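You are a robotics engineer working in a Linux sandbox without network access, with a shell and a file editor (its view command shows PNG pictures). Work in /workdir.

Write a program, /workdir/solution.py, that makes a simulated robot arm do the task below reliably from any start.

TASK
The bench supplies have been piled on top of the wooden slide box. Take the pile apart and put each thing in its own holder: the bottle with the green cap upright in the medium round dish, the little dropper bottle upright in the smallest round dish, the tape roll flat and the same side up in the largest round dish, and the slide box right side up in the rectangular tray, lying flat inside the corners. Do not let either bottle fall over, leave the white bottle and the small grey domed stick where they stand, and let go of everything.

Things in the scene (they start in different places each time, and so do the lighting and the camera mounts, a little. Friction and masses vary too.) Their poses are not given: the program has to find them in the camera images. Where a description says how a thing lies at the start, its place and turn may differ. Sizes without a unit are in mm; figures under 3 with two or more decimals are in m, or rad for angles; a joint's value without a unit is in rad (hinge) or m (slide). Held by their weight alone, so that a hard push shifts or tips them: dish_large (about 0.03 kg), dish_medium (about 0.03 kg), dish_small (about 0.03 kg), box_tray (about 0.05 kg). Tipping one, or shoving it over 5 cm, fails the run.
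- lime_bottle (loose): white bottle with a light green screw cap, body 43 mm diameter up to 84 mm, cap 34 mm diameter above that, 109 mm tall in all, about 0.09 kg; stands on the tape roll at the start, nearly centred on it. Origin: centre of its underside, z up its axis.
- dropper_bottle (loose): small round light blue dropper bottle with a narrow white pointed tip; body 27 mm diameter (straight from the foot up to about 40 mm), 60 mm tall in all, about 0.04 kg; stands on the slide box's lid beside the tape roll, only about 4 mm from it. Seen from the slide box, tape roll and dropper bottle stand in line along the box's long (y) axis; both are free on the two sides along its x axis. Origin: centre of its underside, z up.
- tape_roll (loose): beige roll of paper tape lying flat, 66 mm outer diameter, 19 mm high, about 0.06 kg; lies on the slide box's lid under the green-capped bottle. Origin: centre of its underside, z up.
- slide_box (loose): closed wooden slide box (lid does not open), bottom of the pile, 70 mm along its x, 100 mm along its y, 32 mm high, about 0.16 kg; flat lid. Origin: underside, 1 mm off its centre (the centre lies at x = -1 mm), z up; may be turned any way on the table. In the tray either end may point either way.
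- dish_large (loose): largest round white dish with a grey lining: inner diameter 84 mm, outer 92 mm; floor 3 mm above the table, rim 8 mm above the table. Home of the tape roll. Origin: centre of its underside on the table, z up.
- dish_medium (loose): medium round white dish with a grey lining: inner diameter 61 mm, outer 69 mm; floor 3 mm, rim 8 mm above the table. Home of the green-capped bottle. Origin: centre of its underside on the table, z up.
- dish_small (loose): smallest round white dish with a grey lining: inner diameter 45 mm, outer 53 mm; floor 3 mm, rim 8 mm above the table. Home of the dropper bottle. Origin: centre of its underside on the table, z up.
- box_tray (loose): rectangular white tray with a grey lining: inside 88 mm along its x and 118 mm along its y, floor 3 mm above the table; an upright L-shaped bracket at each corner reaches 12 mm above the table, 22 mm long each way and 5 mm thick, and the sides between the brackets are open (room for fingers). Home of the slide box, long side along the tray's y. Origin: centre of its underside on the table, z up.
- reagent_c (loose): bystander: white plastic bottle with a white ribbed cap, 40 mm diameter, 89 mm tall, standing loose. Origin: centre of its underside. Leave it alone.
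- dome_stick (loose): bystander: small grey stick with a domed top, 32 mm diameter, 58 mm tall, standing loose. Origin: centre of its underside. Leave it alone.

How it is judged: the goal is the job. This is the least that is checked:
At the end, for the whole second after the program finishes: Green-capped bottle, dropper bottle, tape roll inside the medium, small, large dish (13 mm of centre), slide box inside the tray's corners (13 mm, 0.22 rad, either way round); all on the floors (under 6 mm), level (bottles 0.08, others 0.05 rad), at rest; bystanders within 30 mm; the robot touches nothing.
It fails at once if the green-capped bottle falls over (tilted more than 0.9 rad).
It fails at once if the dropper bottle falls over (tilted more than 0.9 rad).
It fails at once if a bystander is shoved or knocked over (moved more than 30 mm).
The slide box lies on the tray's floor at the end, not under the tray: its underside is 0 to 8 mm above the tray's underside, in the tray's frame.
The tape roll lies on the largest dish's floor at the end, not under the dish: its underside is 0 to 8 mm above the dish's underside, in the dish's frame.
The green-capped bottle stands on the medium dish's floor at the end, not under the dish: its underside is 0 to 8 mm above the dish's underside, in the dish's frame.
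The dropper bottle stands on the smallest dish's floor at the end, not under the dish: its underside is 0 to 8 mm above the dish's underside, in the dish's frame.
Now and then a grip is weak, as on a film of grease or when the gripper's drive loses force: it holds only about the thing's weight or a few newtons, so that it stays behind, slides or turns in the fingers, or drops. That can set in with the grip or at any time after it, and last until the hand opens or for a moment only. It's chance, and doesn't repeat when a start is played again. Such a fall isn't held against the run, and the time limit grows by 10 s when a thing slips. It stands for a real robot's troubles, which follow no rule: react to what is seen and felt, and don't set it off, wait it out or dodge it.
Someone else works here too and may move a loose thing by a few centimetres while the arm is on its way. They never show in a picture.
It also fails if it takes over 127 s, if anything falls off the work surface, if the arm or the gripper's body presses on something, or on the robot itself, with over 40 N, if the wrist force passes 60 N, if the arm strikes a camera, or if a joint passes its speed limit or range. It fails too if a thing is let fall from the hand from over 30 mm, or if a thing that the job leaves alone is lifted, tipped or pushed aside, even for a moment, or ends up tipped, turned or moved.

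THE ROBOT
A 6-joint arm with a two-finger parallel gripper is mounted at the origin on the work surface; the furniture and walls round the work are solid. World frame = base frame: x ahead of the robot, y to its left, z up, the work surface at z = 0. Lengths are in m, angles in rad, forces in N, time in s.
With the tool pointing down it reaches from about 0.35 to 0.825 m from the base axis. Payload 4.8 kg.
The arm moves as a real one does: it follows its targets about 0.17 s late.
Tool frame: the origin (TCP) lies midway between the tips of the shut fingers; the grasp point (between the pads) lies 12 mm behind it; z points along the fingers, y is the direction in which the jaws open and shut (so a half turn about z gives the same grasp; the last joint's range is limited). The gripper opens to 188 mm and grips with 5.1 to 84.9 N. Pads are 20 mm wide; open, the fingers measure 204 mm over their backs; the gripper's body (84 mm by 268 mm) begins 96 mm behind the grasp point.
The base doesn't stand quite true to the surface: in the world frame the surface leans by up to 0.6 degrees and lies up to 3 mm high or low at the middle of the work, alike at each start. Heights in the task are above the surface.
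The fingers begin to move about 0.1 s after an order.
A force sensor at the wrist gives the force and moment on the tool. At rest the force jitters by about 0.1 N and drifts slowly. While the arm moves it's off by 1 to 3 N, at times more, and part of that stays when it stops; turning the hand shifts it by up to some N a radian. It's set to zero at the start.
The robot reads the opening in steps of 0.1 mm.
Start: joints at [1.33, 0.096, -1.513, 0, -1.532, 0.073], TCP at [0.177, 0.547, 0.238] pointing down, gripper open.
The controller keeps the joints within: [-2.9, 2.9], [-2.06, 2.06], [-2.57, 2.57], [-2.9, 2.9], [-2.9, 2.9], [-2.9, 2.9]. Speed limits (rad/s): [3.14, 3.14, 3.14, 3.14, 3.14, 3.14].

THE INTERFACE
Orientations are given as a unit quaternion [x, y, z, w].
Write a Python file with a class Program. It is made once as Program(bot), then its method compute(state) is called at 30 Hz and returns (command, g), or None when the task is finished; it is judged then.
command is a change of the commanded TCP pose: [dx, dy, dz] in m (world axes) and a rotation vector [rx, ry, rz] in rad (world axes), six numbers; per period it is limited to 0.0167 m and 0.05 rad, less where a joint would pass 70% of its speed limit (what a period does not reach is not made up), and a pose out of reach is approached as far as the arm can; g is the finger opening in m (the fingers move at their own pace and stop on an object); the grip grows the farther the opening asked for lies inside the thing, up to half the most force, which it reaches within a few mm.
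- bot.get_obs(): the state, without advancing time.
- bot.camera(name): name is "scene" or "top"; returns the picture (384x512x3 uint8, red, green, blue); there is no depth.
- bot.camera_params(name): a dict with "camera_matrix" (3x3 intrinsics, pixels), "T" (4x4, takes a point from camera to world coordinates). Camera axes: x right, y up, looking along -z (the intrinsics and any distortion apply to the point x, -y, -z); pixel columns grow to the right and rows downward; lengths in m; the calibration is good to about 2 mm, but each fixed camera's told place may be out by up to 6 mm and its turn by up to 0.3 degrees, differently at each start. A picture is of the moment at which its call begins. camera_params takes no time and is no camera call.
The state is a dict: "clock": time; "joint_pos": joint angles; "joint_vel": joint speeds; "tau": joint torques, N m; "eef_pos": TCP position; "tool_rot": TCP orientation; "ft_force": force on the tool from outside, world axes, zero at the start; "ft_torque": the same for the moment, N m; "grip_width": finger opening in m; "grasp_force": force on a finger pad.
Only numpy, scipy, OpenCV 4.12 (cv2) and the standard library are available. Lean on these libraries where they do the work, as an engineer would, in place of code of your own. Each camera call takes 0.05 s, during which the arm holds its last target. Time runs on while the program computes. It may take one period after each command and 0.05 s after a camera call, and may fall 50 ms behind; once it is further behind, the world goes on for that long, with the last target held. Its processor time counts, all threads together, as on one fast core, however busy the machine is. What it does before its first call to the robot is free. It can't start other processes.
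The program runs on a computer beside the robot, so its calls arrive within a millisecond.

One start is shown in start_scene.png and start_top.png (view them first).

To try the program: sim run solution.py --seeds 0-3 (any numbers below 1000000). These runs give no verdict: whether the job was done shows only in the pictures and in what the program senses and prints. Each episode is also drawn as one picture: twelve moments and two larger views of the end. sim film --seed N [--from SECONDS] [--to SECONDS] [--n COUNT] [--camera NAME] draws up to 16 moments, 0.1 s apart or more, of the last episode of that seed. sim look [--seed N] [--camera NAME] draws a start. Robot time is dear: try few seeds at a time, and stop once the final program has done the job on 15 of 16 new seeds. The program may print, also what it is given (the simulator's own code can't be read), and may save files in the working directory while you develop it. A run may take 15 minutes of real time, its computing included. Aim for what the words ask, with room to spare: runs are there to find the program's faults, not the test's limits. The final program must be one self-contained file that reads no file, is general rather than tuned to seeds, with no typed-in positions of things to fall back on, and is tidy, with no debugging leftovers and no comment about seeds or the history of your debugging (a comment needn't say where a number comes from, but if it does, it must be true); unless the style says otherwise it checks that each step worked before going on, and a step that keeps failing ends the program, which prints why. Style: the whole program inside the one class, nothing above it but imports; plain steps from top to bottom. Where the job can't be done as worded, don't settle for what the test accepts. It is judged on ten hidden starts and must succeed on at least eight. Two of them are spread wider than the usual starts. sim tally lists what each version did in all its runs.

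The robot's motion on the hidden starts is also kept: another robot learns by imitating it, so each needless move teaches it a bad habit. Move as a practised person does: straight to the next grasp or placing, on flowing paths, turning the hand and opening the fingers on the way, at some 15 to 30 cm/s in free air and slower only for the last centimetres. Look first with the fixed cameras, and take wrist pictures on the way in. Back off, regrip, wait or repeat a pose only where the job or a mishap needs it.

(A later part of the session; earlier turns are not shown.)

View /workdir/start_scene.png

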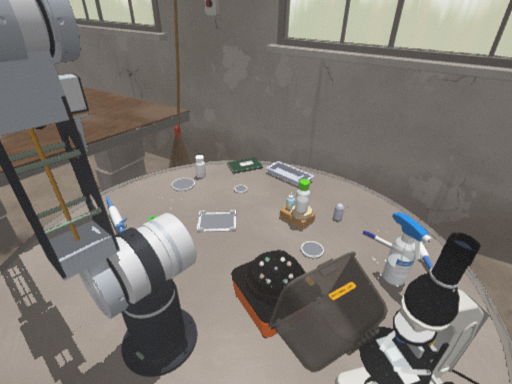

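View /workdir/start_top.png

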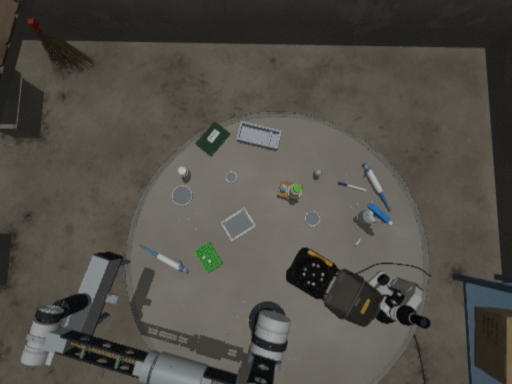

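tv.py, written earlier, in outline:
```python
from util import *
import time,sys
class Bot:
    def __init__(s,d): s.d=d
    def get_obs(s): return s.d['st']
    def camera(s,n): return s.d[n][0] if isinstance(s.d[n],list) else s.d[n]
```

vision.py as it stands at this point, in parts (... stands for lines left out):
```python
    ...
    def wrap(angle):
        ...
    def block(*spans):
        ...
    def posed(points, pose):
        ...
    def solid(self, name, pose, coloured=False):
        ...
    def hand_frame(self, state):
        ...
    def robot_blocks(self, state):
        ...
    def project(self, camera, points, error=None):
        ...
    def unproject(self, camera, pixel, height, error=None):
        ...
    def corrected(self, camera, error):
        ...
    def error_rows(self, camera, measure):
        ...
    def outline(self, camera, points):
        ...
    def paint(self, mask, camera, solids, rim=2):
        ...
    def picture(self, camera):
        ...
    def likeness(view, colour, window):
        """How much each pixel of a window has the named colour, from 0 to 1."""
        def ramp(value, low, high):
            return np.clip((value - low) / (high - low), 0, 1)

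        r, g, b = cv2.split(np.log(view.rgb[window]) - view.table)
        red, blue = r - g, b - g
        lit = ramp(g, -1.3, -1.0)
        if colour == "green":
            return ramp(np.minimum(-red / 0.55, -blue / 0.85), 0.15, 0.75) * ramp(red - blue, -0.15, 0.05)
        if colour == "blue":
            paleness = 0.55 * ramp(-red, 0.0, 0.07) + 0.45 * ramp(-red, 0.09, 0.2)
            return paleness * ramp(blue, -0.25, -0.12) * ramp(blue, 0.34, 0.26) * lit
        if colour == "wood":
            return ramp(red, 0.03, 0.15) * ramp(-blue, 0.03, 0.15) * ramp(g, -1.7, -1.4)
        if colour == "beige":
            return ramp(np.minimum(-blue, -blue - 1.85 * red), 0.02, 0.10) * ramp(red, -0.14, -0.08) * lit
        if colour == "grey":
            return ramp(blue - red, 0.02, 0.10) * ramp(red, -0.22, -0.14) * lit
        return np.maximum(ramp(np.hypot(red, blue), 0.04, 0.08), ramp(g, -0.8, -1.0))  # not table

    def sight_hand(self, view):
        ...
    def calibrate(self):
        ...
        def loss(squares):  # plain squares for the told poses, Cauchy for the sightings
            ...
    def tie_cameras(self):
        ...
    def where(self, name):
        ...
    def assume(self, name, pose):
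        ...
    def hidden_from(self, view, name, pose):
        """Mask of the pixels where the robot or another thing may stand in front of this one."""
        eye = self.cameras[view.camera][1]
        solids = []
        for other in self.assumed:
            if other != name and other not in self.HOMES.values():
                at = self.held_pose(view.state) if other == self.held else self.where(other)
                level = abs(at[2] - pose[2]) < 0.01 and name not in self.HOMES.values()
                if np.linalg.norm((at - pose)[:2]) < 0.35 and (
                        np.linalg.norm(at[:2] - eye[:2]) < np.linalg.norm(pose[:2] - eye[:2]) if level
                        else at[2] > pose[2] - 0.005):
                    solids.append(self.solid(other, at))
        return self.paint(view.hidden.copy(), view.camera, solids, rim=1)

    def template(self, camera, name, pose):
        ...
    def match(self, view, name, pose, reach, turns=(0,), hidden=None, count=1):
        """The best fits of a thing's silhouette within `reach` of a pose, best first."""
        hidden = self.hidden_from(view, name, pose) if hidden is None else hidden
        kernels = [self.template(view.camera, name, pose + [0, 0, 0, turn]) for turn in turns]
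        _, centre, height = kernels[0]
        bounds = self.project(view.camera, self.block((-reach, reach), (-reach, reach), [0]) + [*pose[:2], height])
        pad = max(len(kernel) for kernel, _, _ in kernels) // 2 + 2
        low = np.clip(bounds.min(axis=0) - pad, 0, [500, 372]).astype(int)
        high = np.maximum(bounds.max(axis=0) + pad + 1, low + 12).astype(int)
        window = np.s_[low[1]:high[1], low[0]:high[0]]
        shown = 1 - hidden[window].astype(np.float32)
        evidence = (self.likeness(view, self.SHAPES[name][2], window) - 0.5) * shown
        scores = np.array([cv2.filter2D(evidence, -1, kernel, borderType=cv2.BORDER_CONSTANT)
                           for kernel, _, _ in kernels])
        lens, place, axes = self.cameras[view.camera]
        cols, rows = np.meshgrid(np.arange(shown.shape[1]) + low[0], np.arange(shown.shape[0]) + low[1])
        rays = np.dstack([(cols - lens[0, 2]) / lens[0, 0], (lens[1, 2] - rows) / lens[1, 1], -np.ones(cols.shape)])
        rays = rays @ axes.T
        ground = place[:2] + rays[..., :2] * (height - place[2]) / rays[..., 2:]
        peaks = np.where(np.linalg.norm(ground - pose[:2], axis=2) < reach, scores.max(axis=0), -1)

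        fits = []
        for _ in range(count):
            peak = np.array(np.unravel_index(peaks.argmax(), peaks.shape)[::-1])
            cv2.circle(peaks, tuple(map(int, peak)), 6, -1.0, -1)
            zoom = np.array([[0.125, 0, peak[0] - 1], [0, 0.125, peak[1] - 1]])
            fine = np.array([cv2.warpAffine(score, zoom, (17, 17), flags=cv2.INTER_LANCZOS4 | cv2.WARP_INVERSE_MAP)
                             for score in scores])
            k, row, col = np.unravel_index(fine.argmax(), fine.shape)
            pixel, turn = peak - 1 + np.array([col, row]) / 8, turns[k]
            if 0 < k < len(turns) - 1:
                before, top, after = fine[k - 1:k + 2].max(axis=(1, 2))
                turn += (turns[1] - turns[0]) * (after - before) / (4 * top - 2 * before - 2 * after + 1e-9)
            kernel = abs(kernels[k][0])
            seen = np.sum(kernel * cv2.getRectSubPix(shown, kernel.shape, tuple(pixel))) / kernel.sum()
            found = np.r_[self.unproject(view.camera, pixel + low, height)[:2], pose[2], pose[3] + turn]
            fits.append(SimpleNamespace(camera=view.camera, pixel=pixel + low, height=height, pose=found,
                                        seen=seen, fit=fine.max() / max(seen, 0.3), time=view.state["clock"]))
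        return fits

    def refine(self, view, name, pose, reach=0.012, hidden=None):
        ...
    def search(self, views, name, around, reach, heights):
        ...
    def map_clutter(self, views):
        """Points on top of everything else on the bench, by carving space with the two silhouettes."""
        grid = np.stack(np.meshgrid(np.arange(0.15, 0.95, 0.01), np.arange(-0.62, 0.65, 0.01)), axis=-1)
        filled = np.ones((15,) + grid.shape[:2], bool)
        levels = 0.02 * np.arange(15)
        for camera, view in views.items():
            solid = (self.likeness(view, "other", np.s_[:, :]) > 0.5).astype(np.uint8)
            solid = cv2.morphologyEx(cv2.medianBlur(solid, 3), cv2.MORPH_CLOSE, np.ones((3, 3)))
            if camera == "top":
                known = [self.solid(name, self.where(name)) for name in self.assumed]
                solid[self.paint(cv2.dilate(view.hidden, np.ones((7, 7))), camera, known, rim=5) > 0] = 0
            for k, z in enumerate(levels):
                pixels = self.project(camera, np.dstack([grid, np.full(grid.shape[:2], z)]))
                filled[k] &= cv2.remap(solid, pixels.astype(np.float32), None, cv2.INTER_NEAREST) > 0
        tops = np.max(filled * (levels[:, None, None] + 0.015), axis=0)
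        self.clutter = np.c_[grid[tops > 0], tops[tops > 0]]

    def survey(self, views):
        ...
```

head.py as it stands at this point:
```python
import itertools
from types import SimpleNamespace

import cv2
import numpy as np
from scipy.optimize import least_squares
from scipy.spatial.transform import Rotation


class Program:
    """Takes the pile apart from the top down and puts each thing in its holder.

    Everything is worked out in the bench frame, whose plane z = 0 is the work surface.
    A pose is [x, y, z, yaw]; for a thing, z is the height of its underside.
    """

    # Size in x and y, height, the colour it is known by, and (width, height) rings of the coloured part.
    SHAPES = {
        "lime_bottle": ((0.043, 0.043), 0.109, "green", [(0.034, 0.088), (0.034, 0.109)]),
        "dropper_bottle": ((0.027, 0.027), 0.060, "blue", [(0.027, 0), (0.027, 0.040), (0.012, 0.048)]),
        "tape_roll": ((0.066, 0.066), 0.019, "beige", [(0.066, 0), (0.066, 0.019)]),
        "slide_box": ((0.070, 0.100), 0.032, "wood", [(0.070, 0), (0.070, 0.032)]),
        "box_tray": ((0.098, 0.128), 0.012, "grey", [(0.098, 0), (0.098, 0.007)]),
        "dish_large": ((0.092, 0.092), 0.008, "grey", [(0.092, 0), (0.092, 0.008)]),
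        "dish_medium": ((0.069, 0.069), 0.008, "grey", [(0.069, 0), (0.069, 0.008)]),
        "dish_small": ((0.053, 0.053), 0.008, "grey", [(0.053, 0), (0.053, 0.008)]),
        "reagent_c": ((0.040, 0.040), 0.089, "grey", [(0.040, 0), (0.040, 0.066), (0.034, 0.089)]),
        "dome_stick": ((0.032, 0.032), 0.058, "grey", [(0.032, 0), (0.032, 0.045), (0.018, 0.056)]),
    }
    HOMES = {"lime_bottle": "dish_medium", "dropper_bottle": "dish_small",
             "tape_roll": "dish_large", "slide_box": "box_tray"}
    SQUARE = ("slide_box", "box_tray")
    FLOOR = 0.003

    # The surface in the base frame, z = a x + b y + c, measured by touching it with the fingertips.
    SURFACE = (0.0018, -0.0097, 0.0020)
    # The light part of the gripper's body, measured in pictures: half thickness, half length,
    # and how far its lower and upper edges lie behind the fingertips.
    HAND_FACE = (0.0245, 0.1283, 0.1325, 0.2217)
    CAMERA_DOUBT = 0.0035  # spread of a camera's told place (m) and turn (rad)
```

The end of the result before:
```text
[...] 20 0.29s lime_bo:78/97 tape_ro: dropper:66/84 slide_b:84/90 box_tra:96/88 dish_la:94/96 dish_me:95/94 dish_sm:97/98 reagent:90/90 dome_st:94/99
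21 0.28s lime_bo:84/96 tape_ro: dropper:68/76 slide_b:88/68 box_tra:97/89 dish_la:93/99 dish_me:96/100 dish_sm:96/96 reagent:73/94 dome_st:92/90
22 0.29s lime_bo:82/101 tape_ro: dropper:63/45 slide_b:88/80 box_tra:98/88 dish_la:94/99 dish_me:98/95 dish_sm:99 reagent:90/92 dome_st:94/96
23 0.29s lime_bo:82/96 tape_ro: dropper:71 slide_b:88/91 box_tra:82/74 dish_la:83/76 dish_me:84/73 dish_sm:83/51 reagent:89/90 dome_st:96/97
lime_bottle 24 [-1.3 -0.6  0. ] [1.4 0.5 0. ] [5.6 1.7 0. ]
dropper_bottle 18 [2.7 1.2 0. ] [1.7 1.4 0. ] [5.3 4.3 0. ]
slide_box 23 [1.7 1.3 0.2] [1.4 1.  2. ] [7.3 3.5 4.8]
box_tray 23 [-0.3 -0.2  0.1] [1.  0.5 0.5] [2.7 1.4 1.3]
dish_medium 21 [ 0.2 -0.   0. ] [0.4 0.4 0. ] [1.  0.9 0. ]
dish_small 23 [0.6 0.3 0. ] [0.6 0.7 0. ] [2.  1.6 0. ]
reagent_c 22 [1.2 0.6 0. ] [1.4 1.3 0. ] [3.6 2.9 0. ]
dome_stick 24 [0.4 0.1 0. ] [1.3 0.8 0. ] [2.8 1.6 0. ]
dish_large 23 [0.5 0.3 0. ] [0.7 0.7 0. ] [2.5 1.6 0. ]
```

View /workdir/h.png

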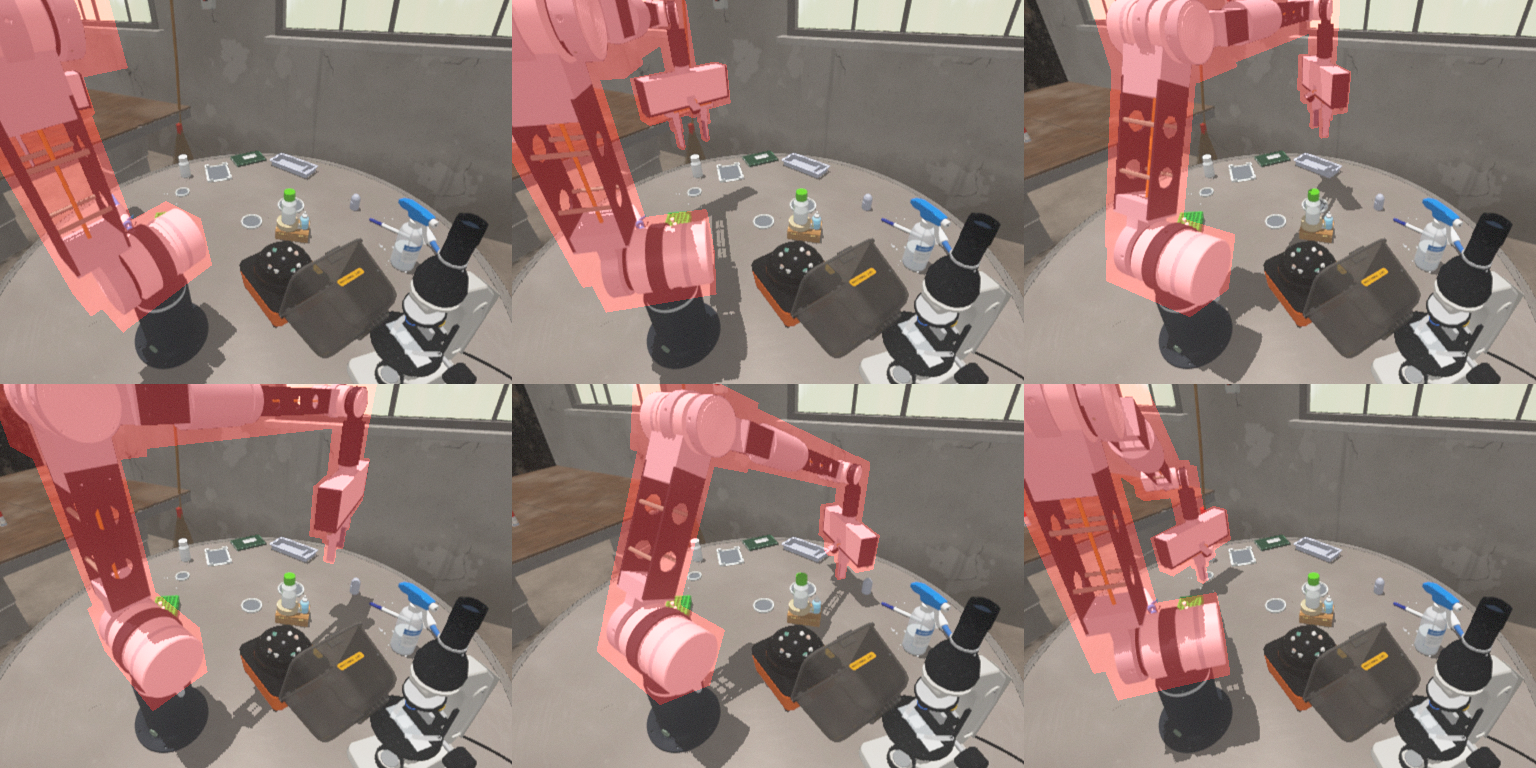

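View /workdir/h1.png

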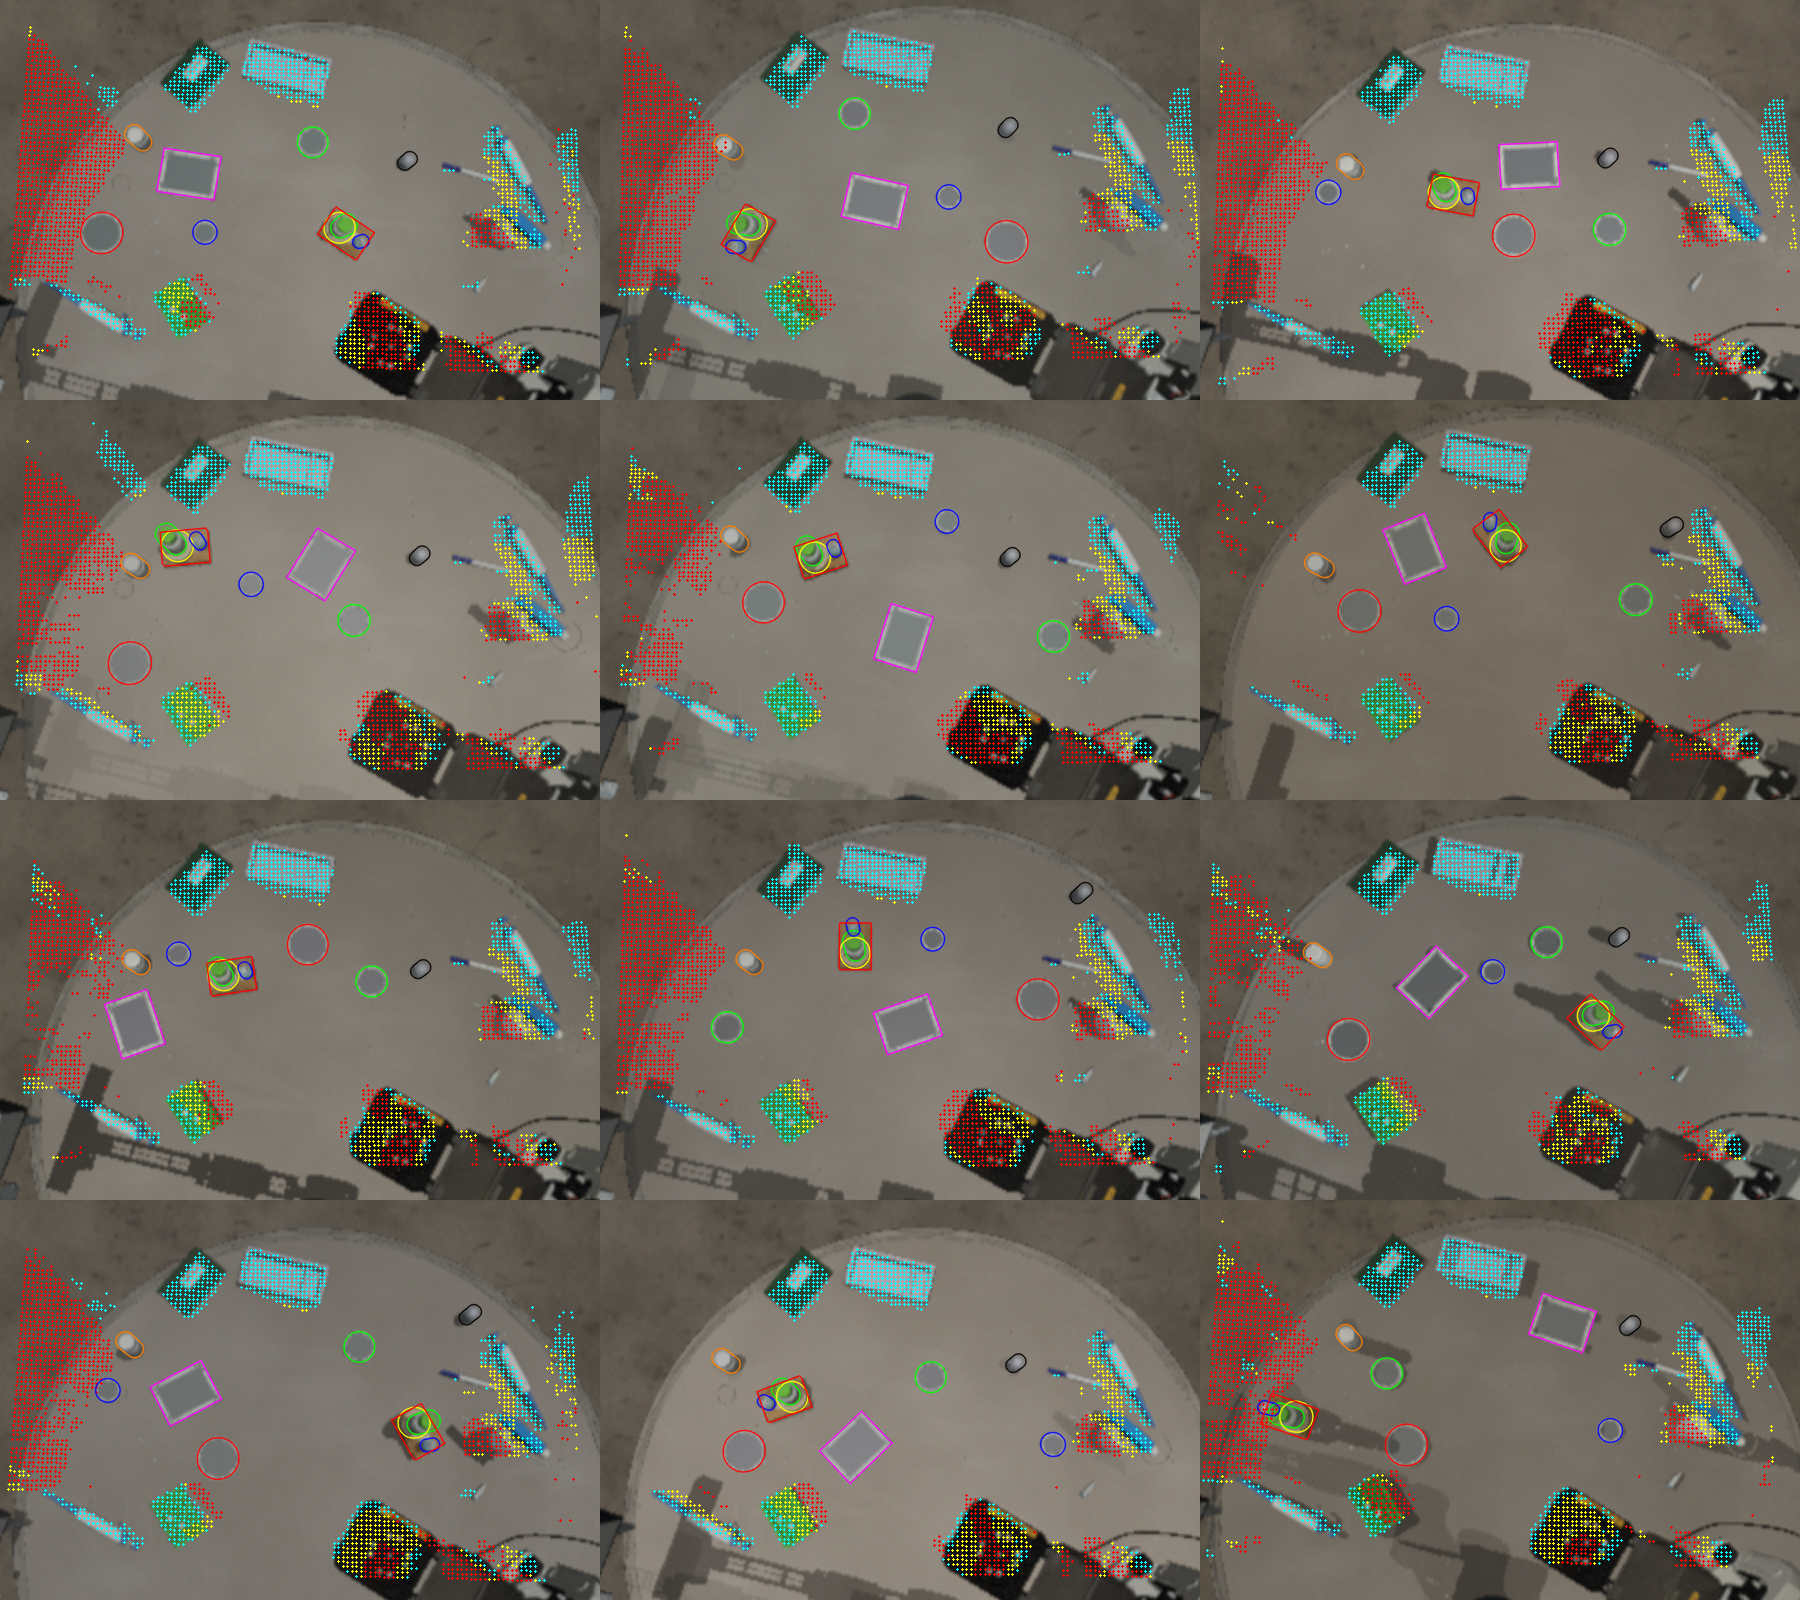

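```bash
cd /workdir; python3 - <<'E'
v=open('vision.py').read()
v=v.replace("""        return np.maximum(ramp(np.hypot(red, blue), 0.04, 0.08), ramp(g, -0.8, -1.0))  # not table""","""        unlike_table = [ramp(blue - red, 0.03, 0.07), ramp(np.hypot(red, blue), 0.2, 0.3), ramp(g, -0.8, -1.0)]
        return np.max(unlike_table, axis=0)""")
v=v.replace("""        tops = np.max(""","""        for k in range(1, len(levels)):  # nothing floats
            filled[k] &= cv2.dilate(filled[k - 1].astype(np.uint8), np.ones((3, 3))) > 0
        tops = np.max(""")
open('vision.py','w').write(v)
E
cat > t3.py <<'E'
from tv import *
for s in range(24):
    P=Program(Bot(load(s)));V={c:P.picture(c) for c in('scene','top')};P.survey(V);o=[]
    for c,v in V.items():
      L=np.log(v.rgb)-v.table;G=cv2.blur(L[...,2]-L[...,0],(3,3))
      for n in('box_tray','dish_large','dish_small'):
        p=P.where(n);u=P.project(c,p[:3]).round().astype(int);w=P.project(c,p[:3]+[0,.085,0]).round().astype(int)
        o.append('%3d/%3d'%(100*G[u[1],u[0]],100*G[w[1],w[0]]))
    print(s,*o)
E
export OMP_NUM_THREADS=1 OPENBLAS_NUM_THREADS=1; python3 t3.py; python3 tv.py >/dev/null
```

View /workdir/h0.png

```text
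0  17/  0  12/  0  16/  0  16/  0  16/  0  15/  0
1  20/  0  21/  0  20/  0  17/  0  17/  0  17/  0
2  15/  0  15/  2  15/  0  13/  0  13/  0  13/  0
3  18/  0  18/  0  18/  0  14/ -1  13/ -1  13/  0
4  20/  8  19/  1  19/  1  16/  0  17/  0  16/  0
5  17/  9  17/  0  17/  0  13/ -1  14/  0  13/  0
6  20/  6  21/  1  20/  0  16/  0  16/  0  17/  0
7  18/  0  18/  1  17/  0  16/  0  17/  0  17/  0
8  19/  0   6/  3  19/  0  17/  0  17/  0  17/  0
9  15/  5  14/  0  14/ -1  12/  0  12/ -1  12/  0
10  15/  3  15/  0  13/  0  12/  0  12/  0  12/  0
11  20/  2  20/  0  21/  0  20/  0  19/  0  19/  0
12  17/  2  20/  1  21/  0  16/  0  17/  0  16/  0
13  16/  0  17/ -1  16/  0  12/ -1  12/ -1  12/  0
14  17/  0  17/  0  17/  0  16/ -1  16/ -1  16/  0
15  18/  1  18/  0  17/  0  13/  0  13/  0  12/  0
16  18/  0  19/  2  18/  0  14/  0  14/  0  15/ -1
17  18/  0  19/  0  18/  0  15/  0  14/  0  15/  0
18  18/  0  17/  0  16/  7  15/  0  16/  0  16/  5
19  16/  0  16/  0  16/  0  12/  0  13/  0  13/ -1
20  16/  8  17/  1  16/ 16  14/  0  14/ -1  15/ 14
21  15/  2  15/  0  15/  1  11/  0  11/  0  10/  0
22  17/ 12  19/  0   0/  0  15/  0  16/  0  16/  0
23  14/  2  13/  1  13/  0  13/ -1  12/  0  12/  0
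```

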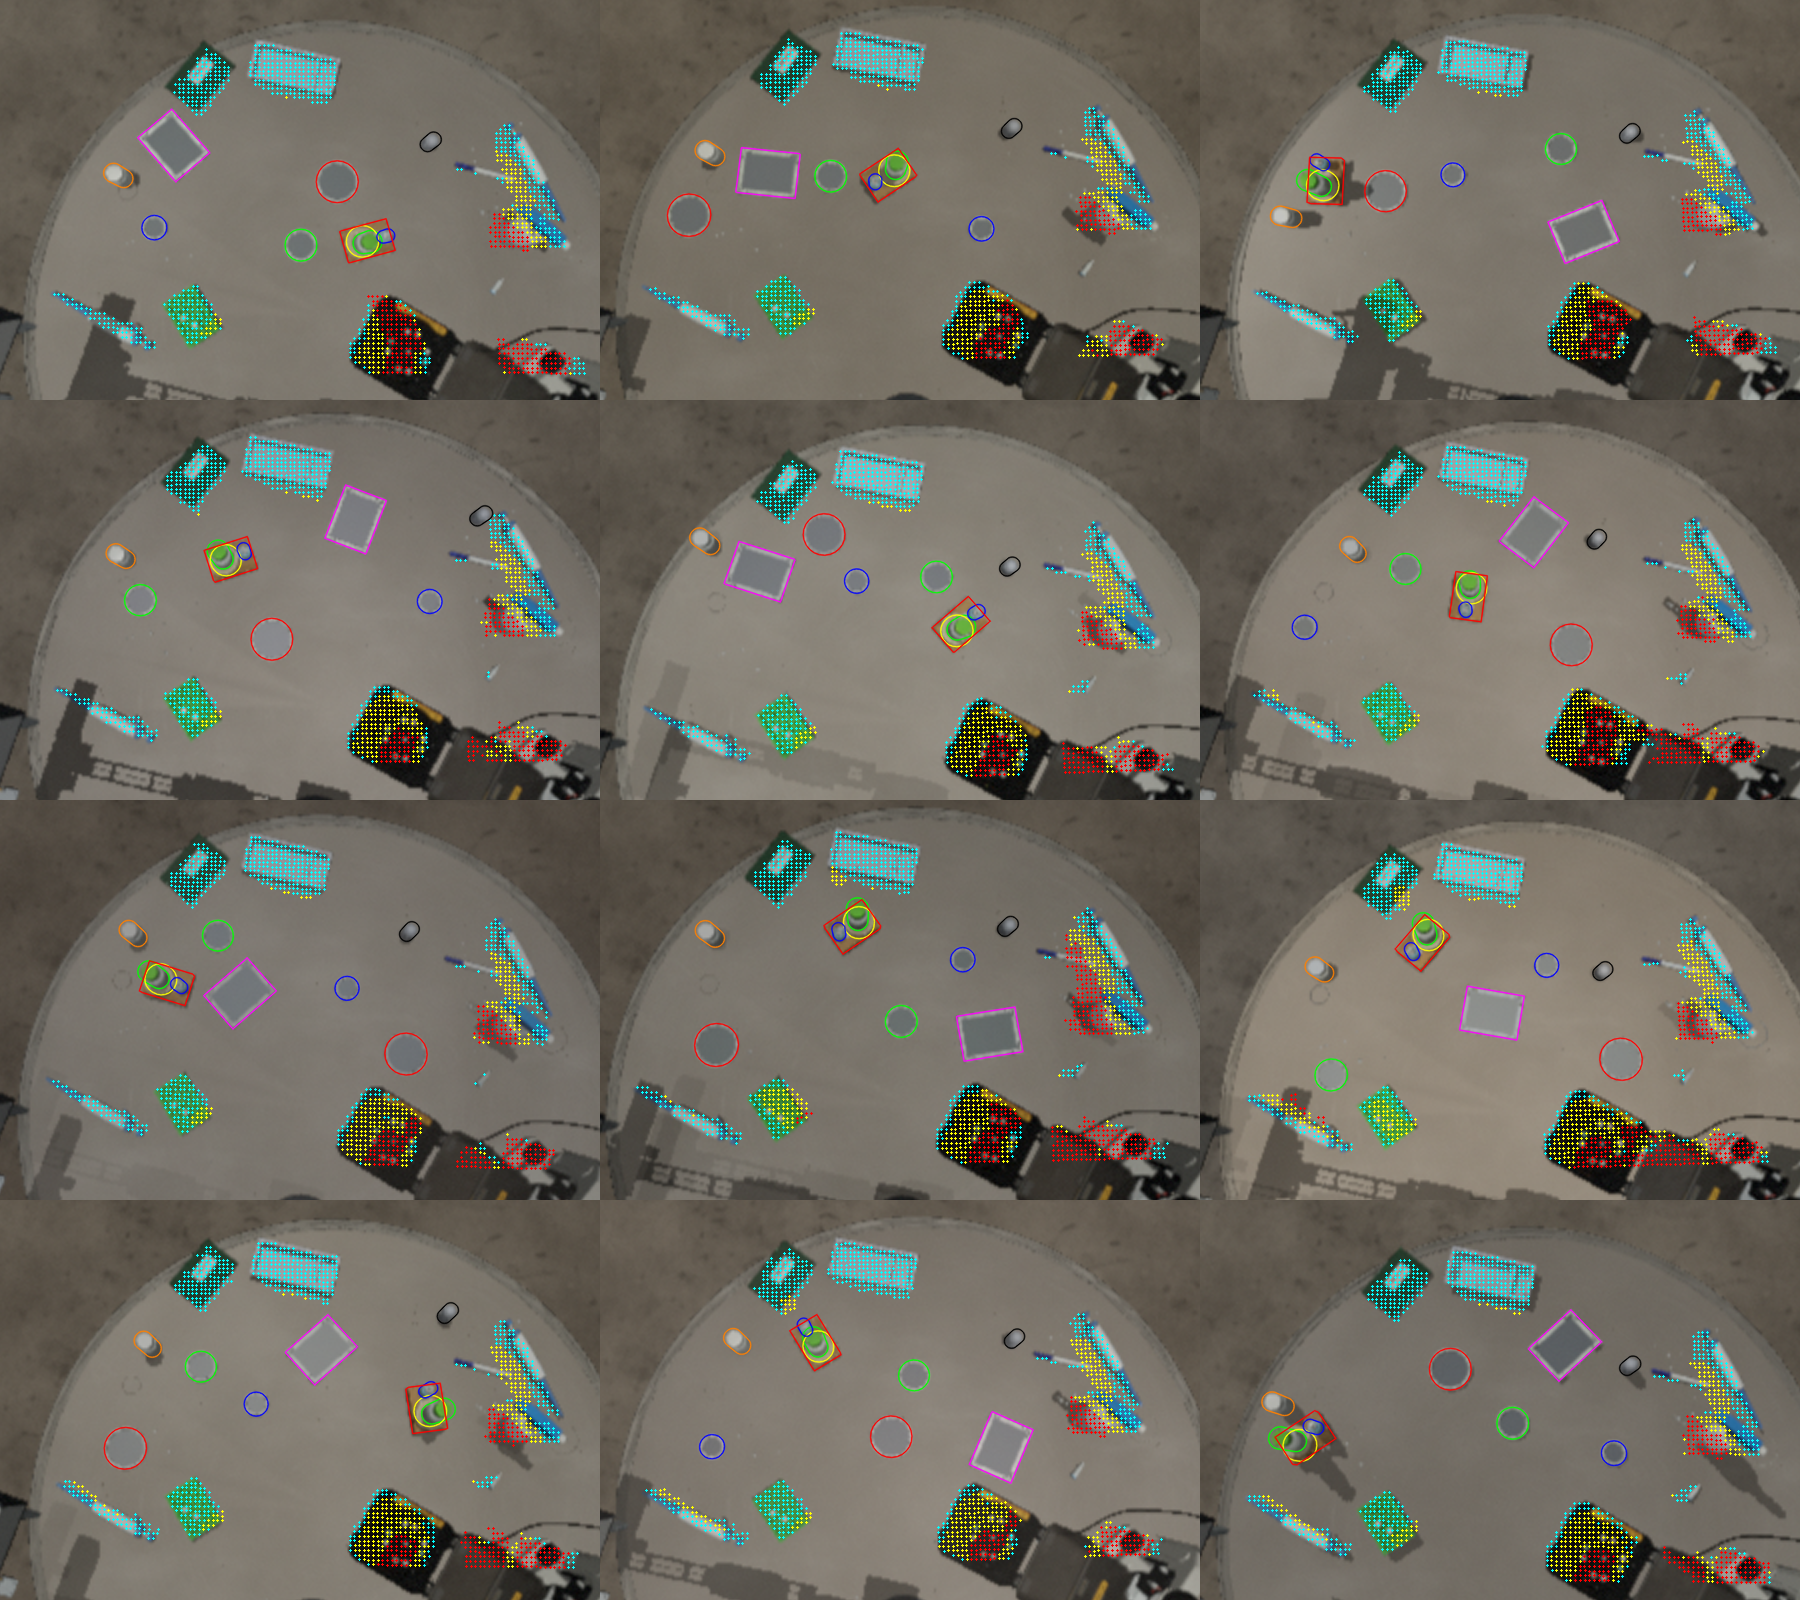

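```bash
cd /workdir; sed -i 's/ramp(blue - red, 0.02, 0.10)/ramp(blue - red, 0.015, 0.085)/' vision.py
cat >> head.py <<'E'
    # Heights of the fingertips above a thing's underside, the deeper grip preferred.
    GRIP_HEIGHTS = {"lime_bottle": (0.040,), "dropper_bottle": (0.010, 0.025),
                    "tape_roll": (0.0075,), "slide_box": (0.010, 0.018)}
    PLAY = 0.024       # how much wider than a thing the fingers open
    SQUEEZE = 0.002    # how far inside a thing they are asked to close
    MARGIN = 0.02      # room kept round obstacles
    SPEED, TURN_SPEED = 0.26, 0.8
    SMOOTHING, LAG, PERIOD = 0.4, 0.17, 1 / 30
    TRIES = 5

E
cat > task.py <<'E'
    def __init__(self, bot):
        self.bot = bot
        a, b, c = self.SURFACE
        self.lean = Rotation.from_rotvec([b, -a, 0])
        to_bench = self.lean.inv().as_matrix()
        self.told = {}
        for camera in ("scene", "top"):
            told = bot.camera_params(camera)
            self.told[camera] = (told["camera_matrix"], to_bench @ (told["T"][:3, 3] - [0, 0, c]),
                                 to_bench @ told["T"][:3, :3])
        self.cameras, self.errors = dict(self.told), np.zeros(12)
        self.hand_sightings, self.shared_sightings = [], []
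        self.assumed, self.sightings = {}, {}
        self.held, self.in_hand, self.held_width = None, np.zeros(4), 0
        self.looks, self.next_look = 0, 0
        self.steps = self.job()

    def compute(self, state):
        self.state = state
        try:
            return next(self.steps), self.opening
        except StopIteration:
            print("done: everything is in its holder")
        except RuntimeError as trouble:
            print("stopped:", trouble)
        return None

    # ------------------------------------------------------------------ the job

    def job(self):
        self.start_motion()
        self.survey({camera: self.picture(camera) for camera in self.told})
        tries = dict.fromkeys(self.HOMES, 0)
        while name := self.next_thing():
            tries[name] += 1
            if tries[name] > self.TRIES:
                raise RuntimeError(f"{name} is still not in its holder after {self.TRIES} tries")
            if (yield from self.pick(name)):
                yield from self.place(name)
            if not self.next_thing():
                yield from self.withdraw()

    def next_thing(self):
        return next((name for name in self.HOMES if not self.at_home(name)), None)

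    def at_home(self, name):
        off = self.where(name) - self.where(self.HOMES[name])
        return np.hypot(*off[:2]) < 0.010 and (name not in self.SQUARE or abs(self.wrap(off[3])) < 0.15)

    def pick(self, name):
        """Goes to a thing and grips it. Returns whether it is in the hand."""
        grip = None

        def aim(afresh):
            nonlocal grip
            if afresh:
                grip = self.choose_grip(name)
            pose = self.where(name)
            yaw = grip.yaw + (self.wrap(pose[3] + grip.twist - grip.yaw) if name in self.SQUARE else 0)
            return np.r_[pose[:2], pose[2] + grip.height, yaw], grip.width + self.PLAY

        outcome = yield from self.travel(aim, name, [(0.02, 0.16), (0, 0.09)], lambda: self.next_thing() != name)
        if outcome == "called off":
            return False
        if outcome == "touched":
            print(f"{name}: the fingers met something on the way in")
            yield from self.find_again(name)
            return False

        self.opening = grip.width - self.SQUEEZE
        yield from self.wait(0.8, lambda: self.state["grasp_force"] > 4)
        yield from self.wait(0.07)
        self.held_width = self.state["grip_width"]
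        if self.state["grasp_force"] < 0.1 or abs(self.held_width - grip.width) > 0.006:
            print(f"{name}: the fingers did not close on it properly")
            self.opening = self.held_width + self.PLAY
            yield from self.find_again(name)
            return False
        self.opening = self.held_width - self.SQUEEZE
        hand, pose = self.hand_pose(self.state), self.where(name)
        along_pads = (pose - hand)[:2] @ [np.cos(hand[3]), np.sin(hand[3])]
        self.held, self.in_hand = name, np.array([along_pads, 0, pose[2] - hand[2], -grip.twist])
        return True

    def place(self, name):
        """Carries the held thing to its holder, sets it down and lets go."""
        home, yaw = self.HOMES[name], None

        def aim(afresh):
            nonlocal yaw
            holder = self.where(home)
            if afresh:
                yaws, costs = self.place_costs(name, -self.in_hand[2], -self.in_hand[3], self.held_width)
                yaw = yaws[np.argmin(costs + 0.6 * abs(yaws - self.reference()[3]))]
            if name in self.SQUARE:
                yaw += self.wrap(holder[3] - self.in_hand[3] - yaw)
            floor = np.r_[holder[:2], self.FLOOR - 0.001, yaw]
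            return np.r_[self.posed(-self.in_hand[:3], floor), yaw], self.opening

        for _ in range(self.TRIES):
            outcome = yield from self.travel(aim, home, [(0.02, 0.16), (0.004, 0.07), (0, 0.025)], self.hand_empty)
            if outcome == "called off":
                print(f"{name}: it slipped out of the fingers")
                self.held = None
                yield from self.find_again(name)
                return
            if self.where(name)[2] > self.FLOOR + 0.003:
                self.look("scene", home)
            if self.at_home(name):
                break
            print(f"{name}: it came down beside the middle of {home}")
        else:
            raise RuntimeError(f"{name} cannot be set down in {home}")
        pose = self.where(name)
        self.held = None
        self.assume(name, [pose[0], pose[1], self.FLOOR, pose[3]])
        self.opening = self.held_width + self.PLAY
        yield from self.wait(0.8, lambda: self.state["grip_width"] > self.held_width + 0.002)

    def withdraw(self):
        """Lifts the hand clear and checks the finished work with both cameras."""
        pose = self.reference()
        self.follow([pose + [0, 0, 0.09, 0]], [0.2])
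        yield from self.wait(2, self.arrived)
        for camera in self.told:
            view = self.picture(camera)
            for name, home in self.HOMES.items():
                self.track(view, name)
                self.track(view, home)

    def find_again(self, name):
        """After a mishap: checks the thing's old place, else moves aside and searches for it."""
        self.halt()
        self.follow([self.reference() + [0, 0, 0.01, 0]], [0.1])
        yield from self.wait(0.4)
        view = self.picture("scene")
        fit = self.refine(view, name, self.where(name))
        if fit.seen > 0.4 and fit.fit > 0.55:
            self.track(view, name)
            return
        lost_at = self.hand_pose(self.state)
        self.assume(name, np.r_[lost_at[:2], self.assumed[name][2], 0])
        swing = 0.45 if np.arctan2(lost_at[1], lost_at[0]) < 0.18 else -0.45
        aside = np.r_[self.posed(np.r_[lost_at[:2], 0.19], [0, 0, 0, swing]), lost_at[3] + swing]
        yield from self.travel(lambda afresh: (aside, self.opening), None, [], lambda: False)
        views = {camera: self.picture(camera) for camera in self.told}
        heights = {0, self.assumed[name][2]}
        if not any(self.search(views, name, lost_at, reach, heights) for reach in (0.1, 0.5)):
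            raise RuntimeError(f"cannot find {name} standing anywhere")

    def hand_empty(self):
        return self.state["grip_width"] < self.held_width - 0.75 * self.SQUEEZE and self.state["grasp_force"] < 0.5

    # ------------------------------------------------------------------ choosing grips and paths

    def obstacles(self, ignore=()):
        """Points on top of everything that stands on the bench."""
        clouds = [self.clutter]
        for name in self.assumed:
            if name != self.held and name not in ignore:
                (width, length), height = self.SHAPES[name][:2]
                flat = self.block(np.linspace(-0.5, 0.5, 11), np.linspace(-0.5, 0.5, 11))
                if name not in self.SQUARE:
                    flat /= np.maximum(1, 2 * np.linalg.norm(flat, axis=1, keepdims=True))
                clouds.append(self.posed(np.c_[flat * [width, length], np.full(len(flat), height)], self.where(name)))
        return np.vstack(clouds)

    def gaps(self, poses, opening, ignore=(), load=None):
        """For each part of the hand: its sideways distance from each obstacle point at each pose,
        and the fingertip height at which it would just pass over that point."""
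        points = self.obstacles(ignore)
        low, high = poses[:, :2].min(axis=0) - 0.17, poses[:, :2].max(axis=0) + 0.17
        points = points[np.all((points[:, :2] > low) & (points[:, :2] < high), axis=1)]
        dx, dy = points[:, 0] - poses[:, :1], points[:, 1] - poses[:, 1:2]
        c, s = np.cos(poses[:, 3:]), np.sin(poses[:, 3:])
        across, along = abs(c * dx + s * dy), abs(c * dy - s * dx)
        parts = [(0.011, opening / 2 + 0.010, 0), (0.018, opening / 2 + 0.018, 0.06),  # fingers
                 (0.028, 0.136, 0.108), (0.062, 0.018, 0.108)]                         # body and its bracket
        if load:
            width, length = self.SHAPES[load][0]
            parts.append(((length if opening < (width + length) / 2 else width) / 2, opening / 2, self.in_hand[2]))
        return [(np.maximum(across - x, along - y), points[:, 2] - rise) for x, y, rise in parts]

    def pose_costs(self, place, yaws, opening, ignore):
        """How awkward each yaw is at a place: crowded, near the wrist's limit, or blocking the view."""
        costs = np.zeros(len(yaws))
        for beside, over in self.gaps(np.c_[np.tile(place, (len(yaws), 1)), yaws], opening, ignore):
            room = np.maximum(beside, 2 * (place[2] - over)).min(axis=1, initial=self.MARGIN)
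            costs += 5 * (1 - room / self.MARGIN) ** 2
        wrist = np.arctan2(place[1], place[0]) + 0.08 - yaws
        sight = place[:2] - self.cameras["scene"][1][:2]
        return costs + 100 * np.maximum(abs(wrist) - 2.4, 0) + np.sin(yaws - np.arctan2(sight[1], sight[0])) ** 4

    def yaw_choices(self, name, pose, twist):
        if name in self.SQUARE:
            return self.wrap(pose[3] + twist) + np.pi * np.arange(-1, 2)
        return np.arange(-np.pi, np.pi, np.pi / 24)

    def place_costs(self, name, height, twist, width):
        holder = self.where(self.HOMES[name])
        yaws = self.yaw_choices(name, holder, twist)
        place = np.r_[holder[:2], self.FLOOR + height]
        return yaws, self.pose_costs(place, yaws, width + self.PLAY, (name, self.HOMES[name]))

    def choose_grip(self, name):
        """The grip with the most room and the least turning, both here and at the holder."""
        pose, (width, length), grips = self.where(name), self.SHAPES[name][0], []
        ignore = [name] + [other for other in self.assumed
                           if self.where(other)[2] + self.SHAPES[other][1] < pose[2] + 0.006]
        sides = [(np.pi / 2, width), (0, length)] if name in self.SQUARE else [(0, width)]
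        for (rank, height), (twist, span) in itertools.product(enumerate(self.GRIP_HEIGHTS[name]), sides):
            yaws = self.yaw_choices(name, pose, twist)
            costs = self.pose_costs(pose[:3] + [0, 0, height], yaws, span + self.PLAY, ignore)
            later, later_costs = self.place_costs(name, height, twist, span)
            costs += 0.6 * abs(yaws - self.reference()[3]) + rank + 0.6 * (span > width)
            costs += np.min(later_costs + 0.6 * abs(later - yaws[:, None]), axis=1)
            grips.append(SimpleNamespace(cost=costs.min(), yaw=yaws[costs.argmin()],
                                         height=height, twist=twist, width=span))
        return min(grips, key=lambda grip: grip.cost)

    def plan(self, goal, opening, descent):
        """Sets off on an arch to the goal that clears all obstacles and ends straight downward.

        `descent` lists (height above the goal, speed down to it). Returns the height of
        the fingertips from which on the fingers are free of what stands at the start.
        """
        start = self.reference()
        distance = np.hypot(*(goal - start)[:2])
        share = np.linspace(0, 1, int(max(distance / 0.012, abs(goal[3] - start[3]) / 0.08)) + 2)
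        path = start + share[:, None] * (goal - start)
        path[1:-1, :2] *= np.maximum(1, 0.37 / np.linalg.norm(path[1:-1, :2], axis=1, keepdims=True))
        gaps = self.gaps(path, max(opening, min(self.opening, 0.13)), load=self.held)
        need = np.max([np.where(beside < self.MARGIN, over, 0).max(axis=1, initial=0) for beside, over in gaps], axis=0)
        need += self.MARGIN
        ends = max(start[2], need[0]), max(goal[2] + (0.025 if descent else 0), need[-1])
        arch = np.interp(share, (0, 1), ends) + min(0.03, 0.12 * distance) * 4 * share * (1 - share)
        profile = np.c_[np.r_[share, 0, 1], np.r_[np.maximum(need, arch), -1, -1]]
        taut = np.sort(ConvexHull(profile).vertices)[:-2]
        path[:, 2] = np.interp(share, *profile[taut].T)
        self.follow(list(path) + [goal + [0, 0, height, 0] for height, _ in descent],
                    [0.2] + [self.SPEED] * (len(path) - 1) + [speed for _, speed in descent])
        return need[0] - self.MARGIN

    # ------------------------------------------------------------------ moving

    def travel(self, aim, target, descent, call_off):
        """Flies to aim(), watching the scene. Ends as "arrived", "touched" or "called off"."""
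        goal, opening = aim(True)
        free_height = self.plan(goal, opening, descent)
        forces = deque(maxlen=14)
        while not self.arrived():
            hand = self.hand_pose(self.state)
            if hand[2] > free_height:
                self.opening = opening
            if call_off():
                return "called off"
            forces.append(self.state["ft_force"][2])
            overhead = np.hypot(*(hand - goal)[:2]) < 0.03
            creeping = overhead and self.held and hand[2] < goal[2] + 0.008
            if len(forces) > 8 and forces[-1] - np.median(forces) > (2.5 if creeping else 7 if overhead else 15):
                self.halt(hand)
                return "touched"
            if target and self.now() >= self.next_look and not (overhead and hand[2] < goal[2] + 0.02):
                far = np.hypot(*(hand - goal)[:2]) > 0.1
                yield self.command(hold=0.05)
                changed = self.look("top" if far and self.looks % 2 else "scene", target)
                update, opening = aim(changed)
                if changed and overhead:
                    self.halt()
                if changed:
                    free_height = self.plan(update, opening, descent)
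                else:
                    self.bend(update - goal)
                goal = update
            yield self.command()
        return "arrived"

    def wait(self, seconds, until=lambda: False):
        end = self.now() + seconds
        while self.now() < end and not until():
            yield self.command()

    def now(self):
        return self.bot.get_obs()["clock"]

    def hand_pose(self, state):
        tip, turn = self.hand_frame(state)
        yaw = turn.as_euler("zyx")[0]
        return np.r_[tip, yaw + 2 * np.pi * np.round((self.sent[3] - yaw) / (2 * np.pi))]

    def held_pose(self, state):
        hand = self.hand_pose(state)
        return np.r_[self.posed(self.in_hand[:3], hand), hand[3] + self.in_hand[3]]

    def start_motion(self):
        self.sent = np.zeros(4)
        self.sent = self.hand_pose(self.state)
        self.sent_turn = self.hand_frame(self.state)[1]
        self.trim = np.zeros(4)
        self.opening = self.state["grip_width"]
        self.halt(self.sent)

    def route_at(self, times):
        return np.array([np.interp(times, self.route_times, column) for column in self.route.T]).T

    def reference(self):
        return self.route_at(self.now())

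    def smoothed(self, time):
        """The route averaged over the last moments, which rounds its corners, starts and stops."""
        return np.average(self.route_at(time - np.linspace(0, self.SMOOTHING, 25)), axis=0, weights=np.hanning(25))

    def follow(self, poses, speeds):
        """Replaces what is left of the route."""
        now = self.now()
        poses = np.vstack([self.route_at(now)] + poses)
        legs = np.diff(poses, axis=0)
        spans = np.maximum(np.linalg.norm(legs[:, :3], axis=1) / speeds, abs(legs[:, 3]) / self.TURN_SPEED) + 1e-6
        past = self.route_times < now
        self.route = np.vstack([self.route[past], poses])
        self.route_times = np.r_[self.route_times[past], now + np.cumsum(np.r_[0, spans])]

    def bend(self, shift):
        """Moves the end of the route a little, easing the change in."""
        now = self.now()
        times = np.union1d(self.route_times, [now, now + 0.1])
        self.route = self.route_at(times) + np.clip((times - now) / 0.1, 0, 1)[:, None] * shift
        self.route_times = times

    def halt(self, pose=None):
        now = self.now()
        self.route = np.array([self.smoothed(now) if pose is None else pose])
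        self.route_times = np.array([now])

    def arrived(self):
        late = self.now() - self.route_times[-1] - self.SMOOTHING
        near = np.linalg.norm((self.hand_pose(self.state) - self.route[-1])[:3]) < 0.001
        return late > (0 if near else self.LAG)

    def command(self, hold=0.0):
        """The step toward the route's present point; `hold` leads it before a camera call's pause."""
        now = self.now()
        due = self.smoothed(now - self.LAG)
        if np.linalg.norm((self.smoothed(now - self.LAG + 0.1) - due)[:3]) < 0.01 and due[2] > 0.045:
            self.trim += 0.08 * np.clip(due - self.hand_pose(self.state), -0.004, 0.004)
        step = self.smoothed(now + hold / 2) + self.trim - self.sent
        step[:3] /= max(1, np.linalg.norm(step[:3]) / 0.0165)
        step[3] = np.clip(step[3], -0.048, 0.048)
        self.sent = self.sent + step
        turn, self.sent_turn = self.sent_turn, Rotation.from_euler("z", self.sent[3])
        return np.r_[self.lean.apply(step[:3]), self.lean.apply((self.sent_turn * turn.inv()).as_rotvec())]

    # ------------------------------------------------------------------ keeping watch

    def look(self, camera, target):
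        """Takes a picture on the move. Returns whether something is no longer where it was."""
        view = self.picture(camera)
        self.looks += 1
        self.next_look = view.state["clock"] + 0.3
        self.sight_hand(view)
        self.calibrate()
        changed = self.track(view, target)
        if self.held and camera == "scene":
            changed |= self.track_held(view)
        others = [name for name in self.assumed if name not in (target, self.held)]
        for name in sorted(others, key=lambda name: self.checked.get((camera, name), 0))[:3]:
            changed |= self.track(view, name)
        return changed

    def track(self, view, name):
        """Looks for a thing near its known place. Returns whether it has been moved."""
        self.checked[view.camera, name] = view.state["clock"]
        pose = self.where(name)
        hidden = self.hidden_from(view, name, pose)
        turns = np.linspace(-0.6, 0.6, 7) if name in self.SQUARE else (0,)
        rough = self.match(view, name, pose, 0.07, turns, hidden)[0]
        if rough.fit < 0.35:
            return False
        shift = rough.pose - pose
        moved = np.hypot(*shift[:2]) > 0.009 or abs(shift[3]) > 0.15
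        fit = self.refine(view, name, rough.pose, hidden=None if moved else hidden)
        if moved:
            if fit.seen < 0.45 or fit.fit < 0.55 or fit.seen * fit.fit < rough.stay + 0.25:
                return False
            print(f"{name} has been moved by {np.hypot(*shift[:2]) * 1000:.0f} mm")
            self.assume(name, fit.pose)
        old = self.sightings[name].get(view.camera)
        if moved or fit.seen > 0.55 and fit.fit > 0.45 and (not old or fit.seen * fit.fit > 0.9 * old.seen * old.fit):
            self.sightings[name][view.camera] = fit
        return moved

    def track_held(self, view):
        """Measures how far the held thing has slid down in the fingers. Returns whether it has."""
        pose = self.held_pose(view.state)
        fit = self.match(view, self.held, pose, 0.06)[0]
        middle = np.r_[pose[:2], fit.height]
        expected = self.project("scene", middle)
        downward = (self.project("scene", middle - [0, 0, 0.01]) - expected) / 0.01
        slide = (fit.pixel - expected) @ downward / (downward @ downward)
        aside = np.linalg.norm(fit.pixel - expected - slide * downward)
        self.note("held", slide, aside, fit)
        if fit.seen < 0.45 or fit.fit < 0.55 or aside > 2 or slide < 0.005:
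            return False
        print(f"{self.held}: it has slid {slide * 1000:.0f} mm in the fingers")
        self.in_hand[2] -= slide
        return True

E
python3 - <<'E'
h=open('/workdir/head.py').read().replace("from types","from collections import deque\nfrom types").replace("from scipy.spatial.t","from scipy.spatial import ConvexHull\nfrom scipy.spatial.t")
v=open('/workdir/vision.py').read()
v=v.replace("""
        fits = []
""","""        stay = cv2.getRectSubPix(scores[len(turns) // 2], (1, 1), tuple(centre - low))[0, 0]

        fits = []
""").replace('time=view.state["clock"]))','stay=stay))')
v=v.replace("""            if other != name and other not in self.HOMES.values():
""","""            if other != name and other in self.HOMES.values():
                if self.SHAPES[name][2] == "grey":
                    solids.append(self.solid(other, self.where(other)))
            elif other != name:
""")
t=open('/workdir/task.py').read().replace("self.looks, self.next_look = 0, 0","self.looks, self.next_look, self.checked = 0, 0, {}")
open('/workdir/solution.py','w').write(h+t+v)
E
cat > devtail.py <<'E'

import pickle, time, builtins
_Base=Program
class Program(_Base):
    def __init__(s,bot):
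        s.L=[];s.V=[];s.N=[];s.last=None
        cam=bot.camera
        super().__init__(bot)
        s.key=int(abs(bot.camera_params('top')['T'][0,3])*1e7)%100000
        globals()['print']=lambda *a:builtins.print('%.2f'%s.state['clock'],*a)
    def note(s,k,slide,aside,fit): s.N.append((s.state['clock'],k,s.held,slide,aside,fit.seen,fit.fit))
    def picture(s,c):
        v=super().picture(c)
        s.V.append(dict(cam=c,st=v.state,rgb=(v.rgb-4).astype(np.uint8),cams=dict(s.cameras),held=s.held,err=s.errors.copy(),in_hand=s.in_hand.copy(),poses={n:s.where(n) for n in s.assumed}));return v
    def track(s,v,n):
        r=super().track(v,n); f=s.sightings[n].get(v.camera)
        s.N.append((v.state['clock'],'track',n,v.camera,s.where(n),f and f.pose,f and f.seen,f and f.fit));return r
    def pick(s,n):
        r=yield from super().pick(n)
        print('pick',n,r,np.round(s.hand_pose(s.state),4),'w',s.state['grip_width'],'F %.1f'%s.state['grasp_force'],np.round(s.in_hand*1e3,1));return r
    def place(s,n):
        yield from super().place(n)
        print('placed',n,np.round(s.hand_pose(s.state),4),'z under %.1f'%(1e3*(s.hand_pose(s.state)[2]+s.in_hand[2])))
    def compute(s,st):
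        t=time.process_time()
        try: r=super().compute(st)
        except Exception:
            import traceback; builtins.print(traceback.format_exc()); r=None
        s.L.append(dict(st=st,dt=time.process_time()-t,sent=s.sent.copy(),trim=s.trim.copy(),hand=s.hand_pose(st),g=s.opening,held=s.held,due=s.smoothed(st['clock']-s.LAG)))
        if r is None:
            print('key',s.key,'err',np.round(s.errors*1e3,1))
            print('final',*['%s %s'%(n[:4],np.round((s.where(n)-s.where(h))[[0,1]]*1e3,1)) for n,h in s.HOMES.items() if n in s.assumed and h in s.assumed])
            pickle.dump(dict(L=s.L,V=s.V,N=s.N,p={c:s.bot.camera_params(c) for c in s.told}),open('/workdir/data/r%d.pkl'%s.key,'wb'))
        return r
E
cat > dev.sh <<'E'
cd /workdir; cat solution.py devtail.py > dev.py; sim run dev.py --seeds $1
E
sh dev.sh 0
```

```text
seed 0: ran (26.82 s, 0.35 s of it while the program computed)
  peaks (forces smoothed over 0.04 s; joint_speed as a share of its limit): {'wrist_N': 4.53, 'joint_speed': 0.35}
  printed:
    5.06 pick lime_bottle True [ 0.4249 -0.0994  0.0902  1.3097] w 0.042328 F 42.4 [ -0.8   0.  -39.2   0. ]
    7.04 placed lime_bottle [0.4224 0.0303 0.0412 1.1791] z under 2.1
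    9.97 pick dropper_bottle True [ 0.4395 -0.1456  0.055   0.9173] w 0.026208 F 42.4 [ -0.1   0.  -23.    0. ]
    13.34 placed dropper_bottle [0.4597 0.3498 0.0267 0.9171] z under 3.7
    16.91 pick tape_roll True [ 0.4282 -0.0954  0.0392  0.5246] w 0.06448 F 21.0 [-0.8  0.  -7.2  0. ]
    18.88 placed tape_roll [ 0.5651 -0.0504  0.0099  0.5243] z under 2.7
    21.01 pick slide_box True [ 0.4325 -0.1133  0.0097  0.2773] w 0.09984 F 42.4 [-0.6  0.  -9.7  0. ]
    24.31 placed slide_box [ 0.6425  0.3088  0.0125 -0.8409] z under 2.7
    25.34 done: everything is in its holder
    25.34 key 89855 err [ 1.6  3.1 -3.8 -4.8 -4.1  4.8 -2.5  0.3 -1.1 -0.7  1.6  3.9]
    25.34 final lime [-1.2  1.2] drop [0.7 1.6] tape [0.9 0.9] slid [3.3 1. ]
seed 0 drawn, picture: /workdir/pics/film_29_0.png
1 run
```

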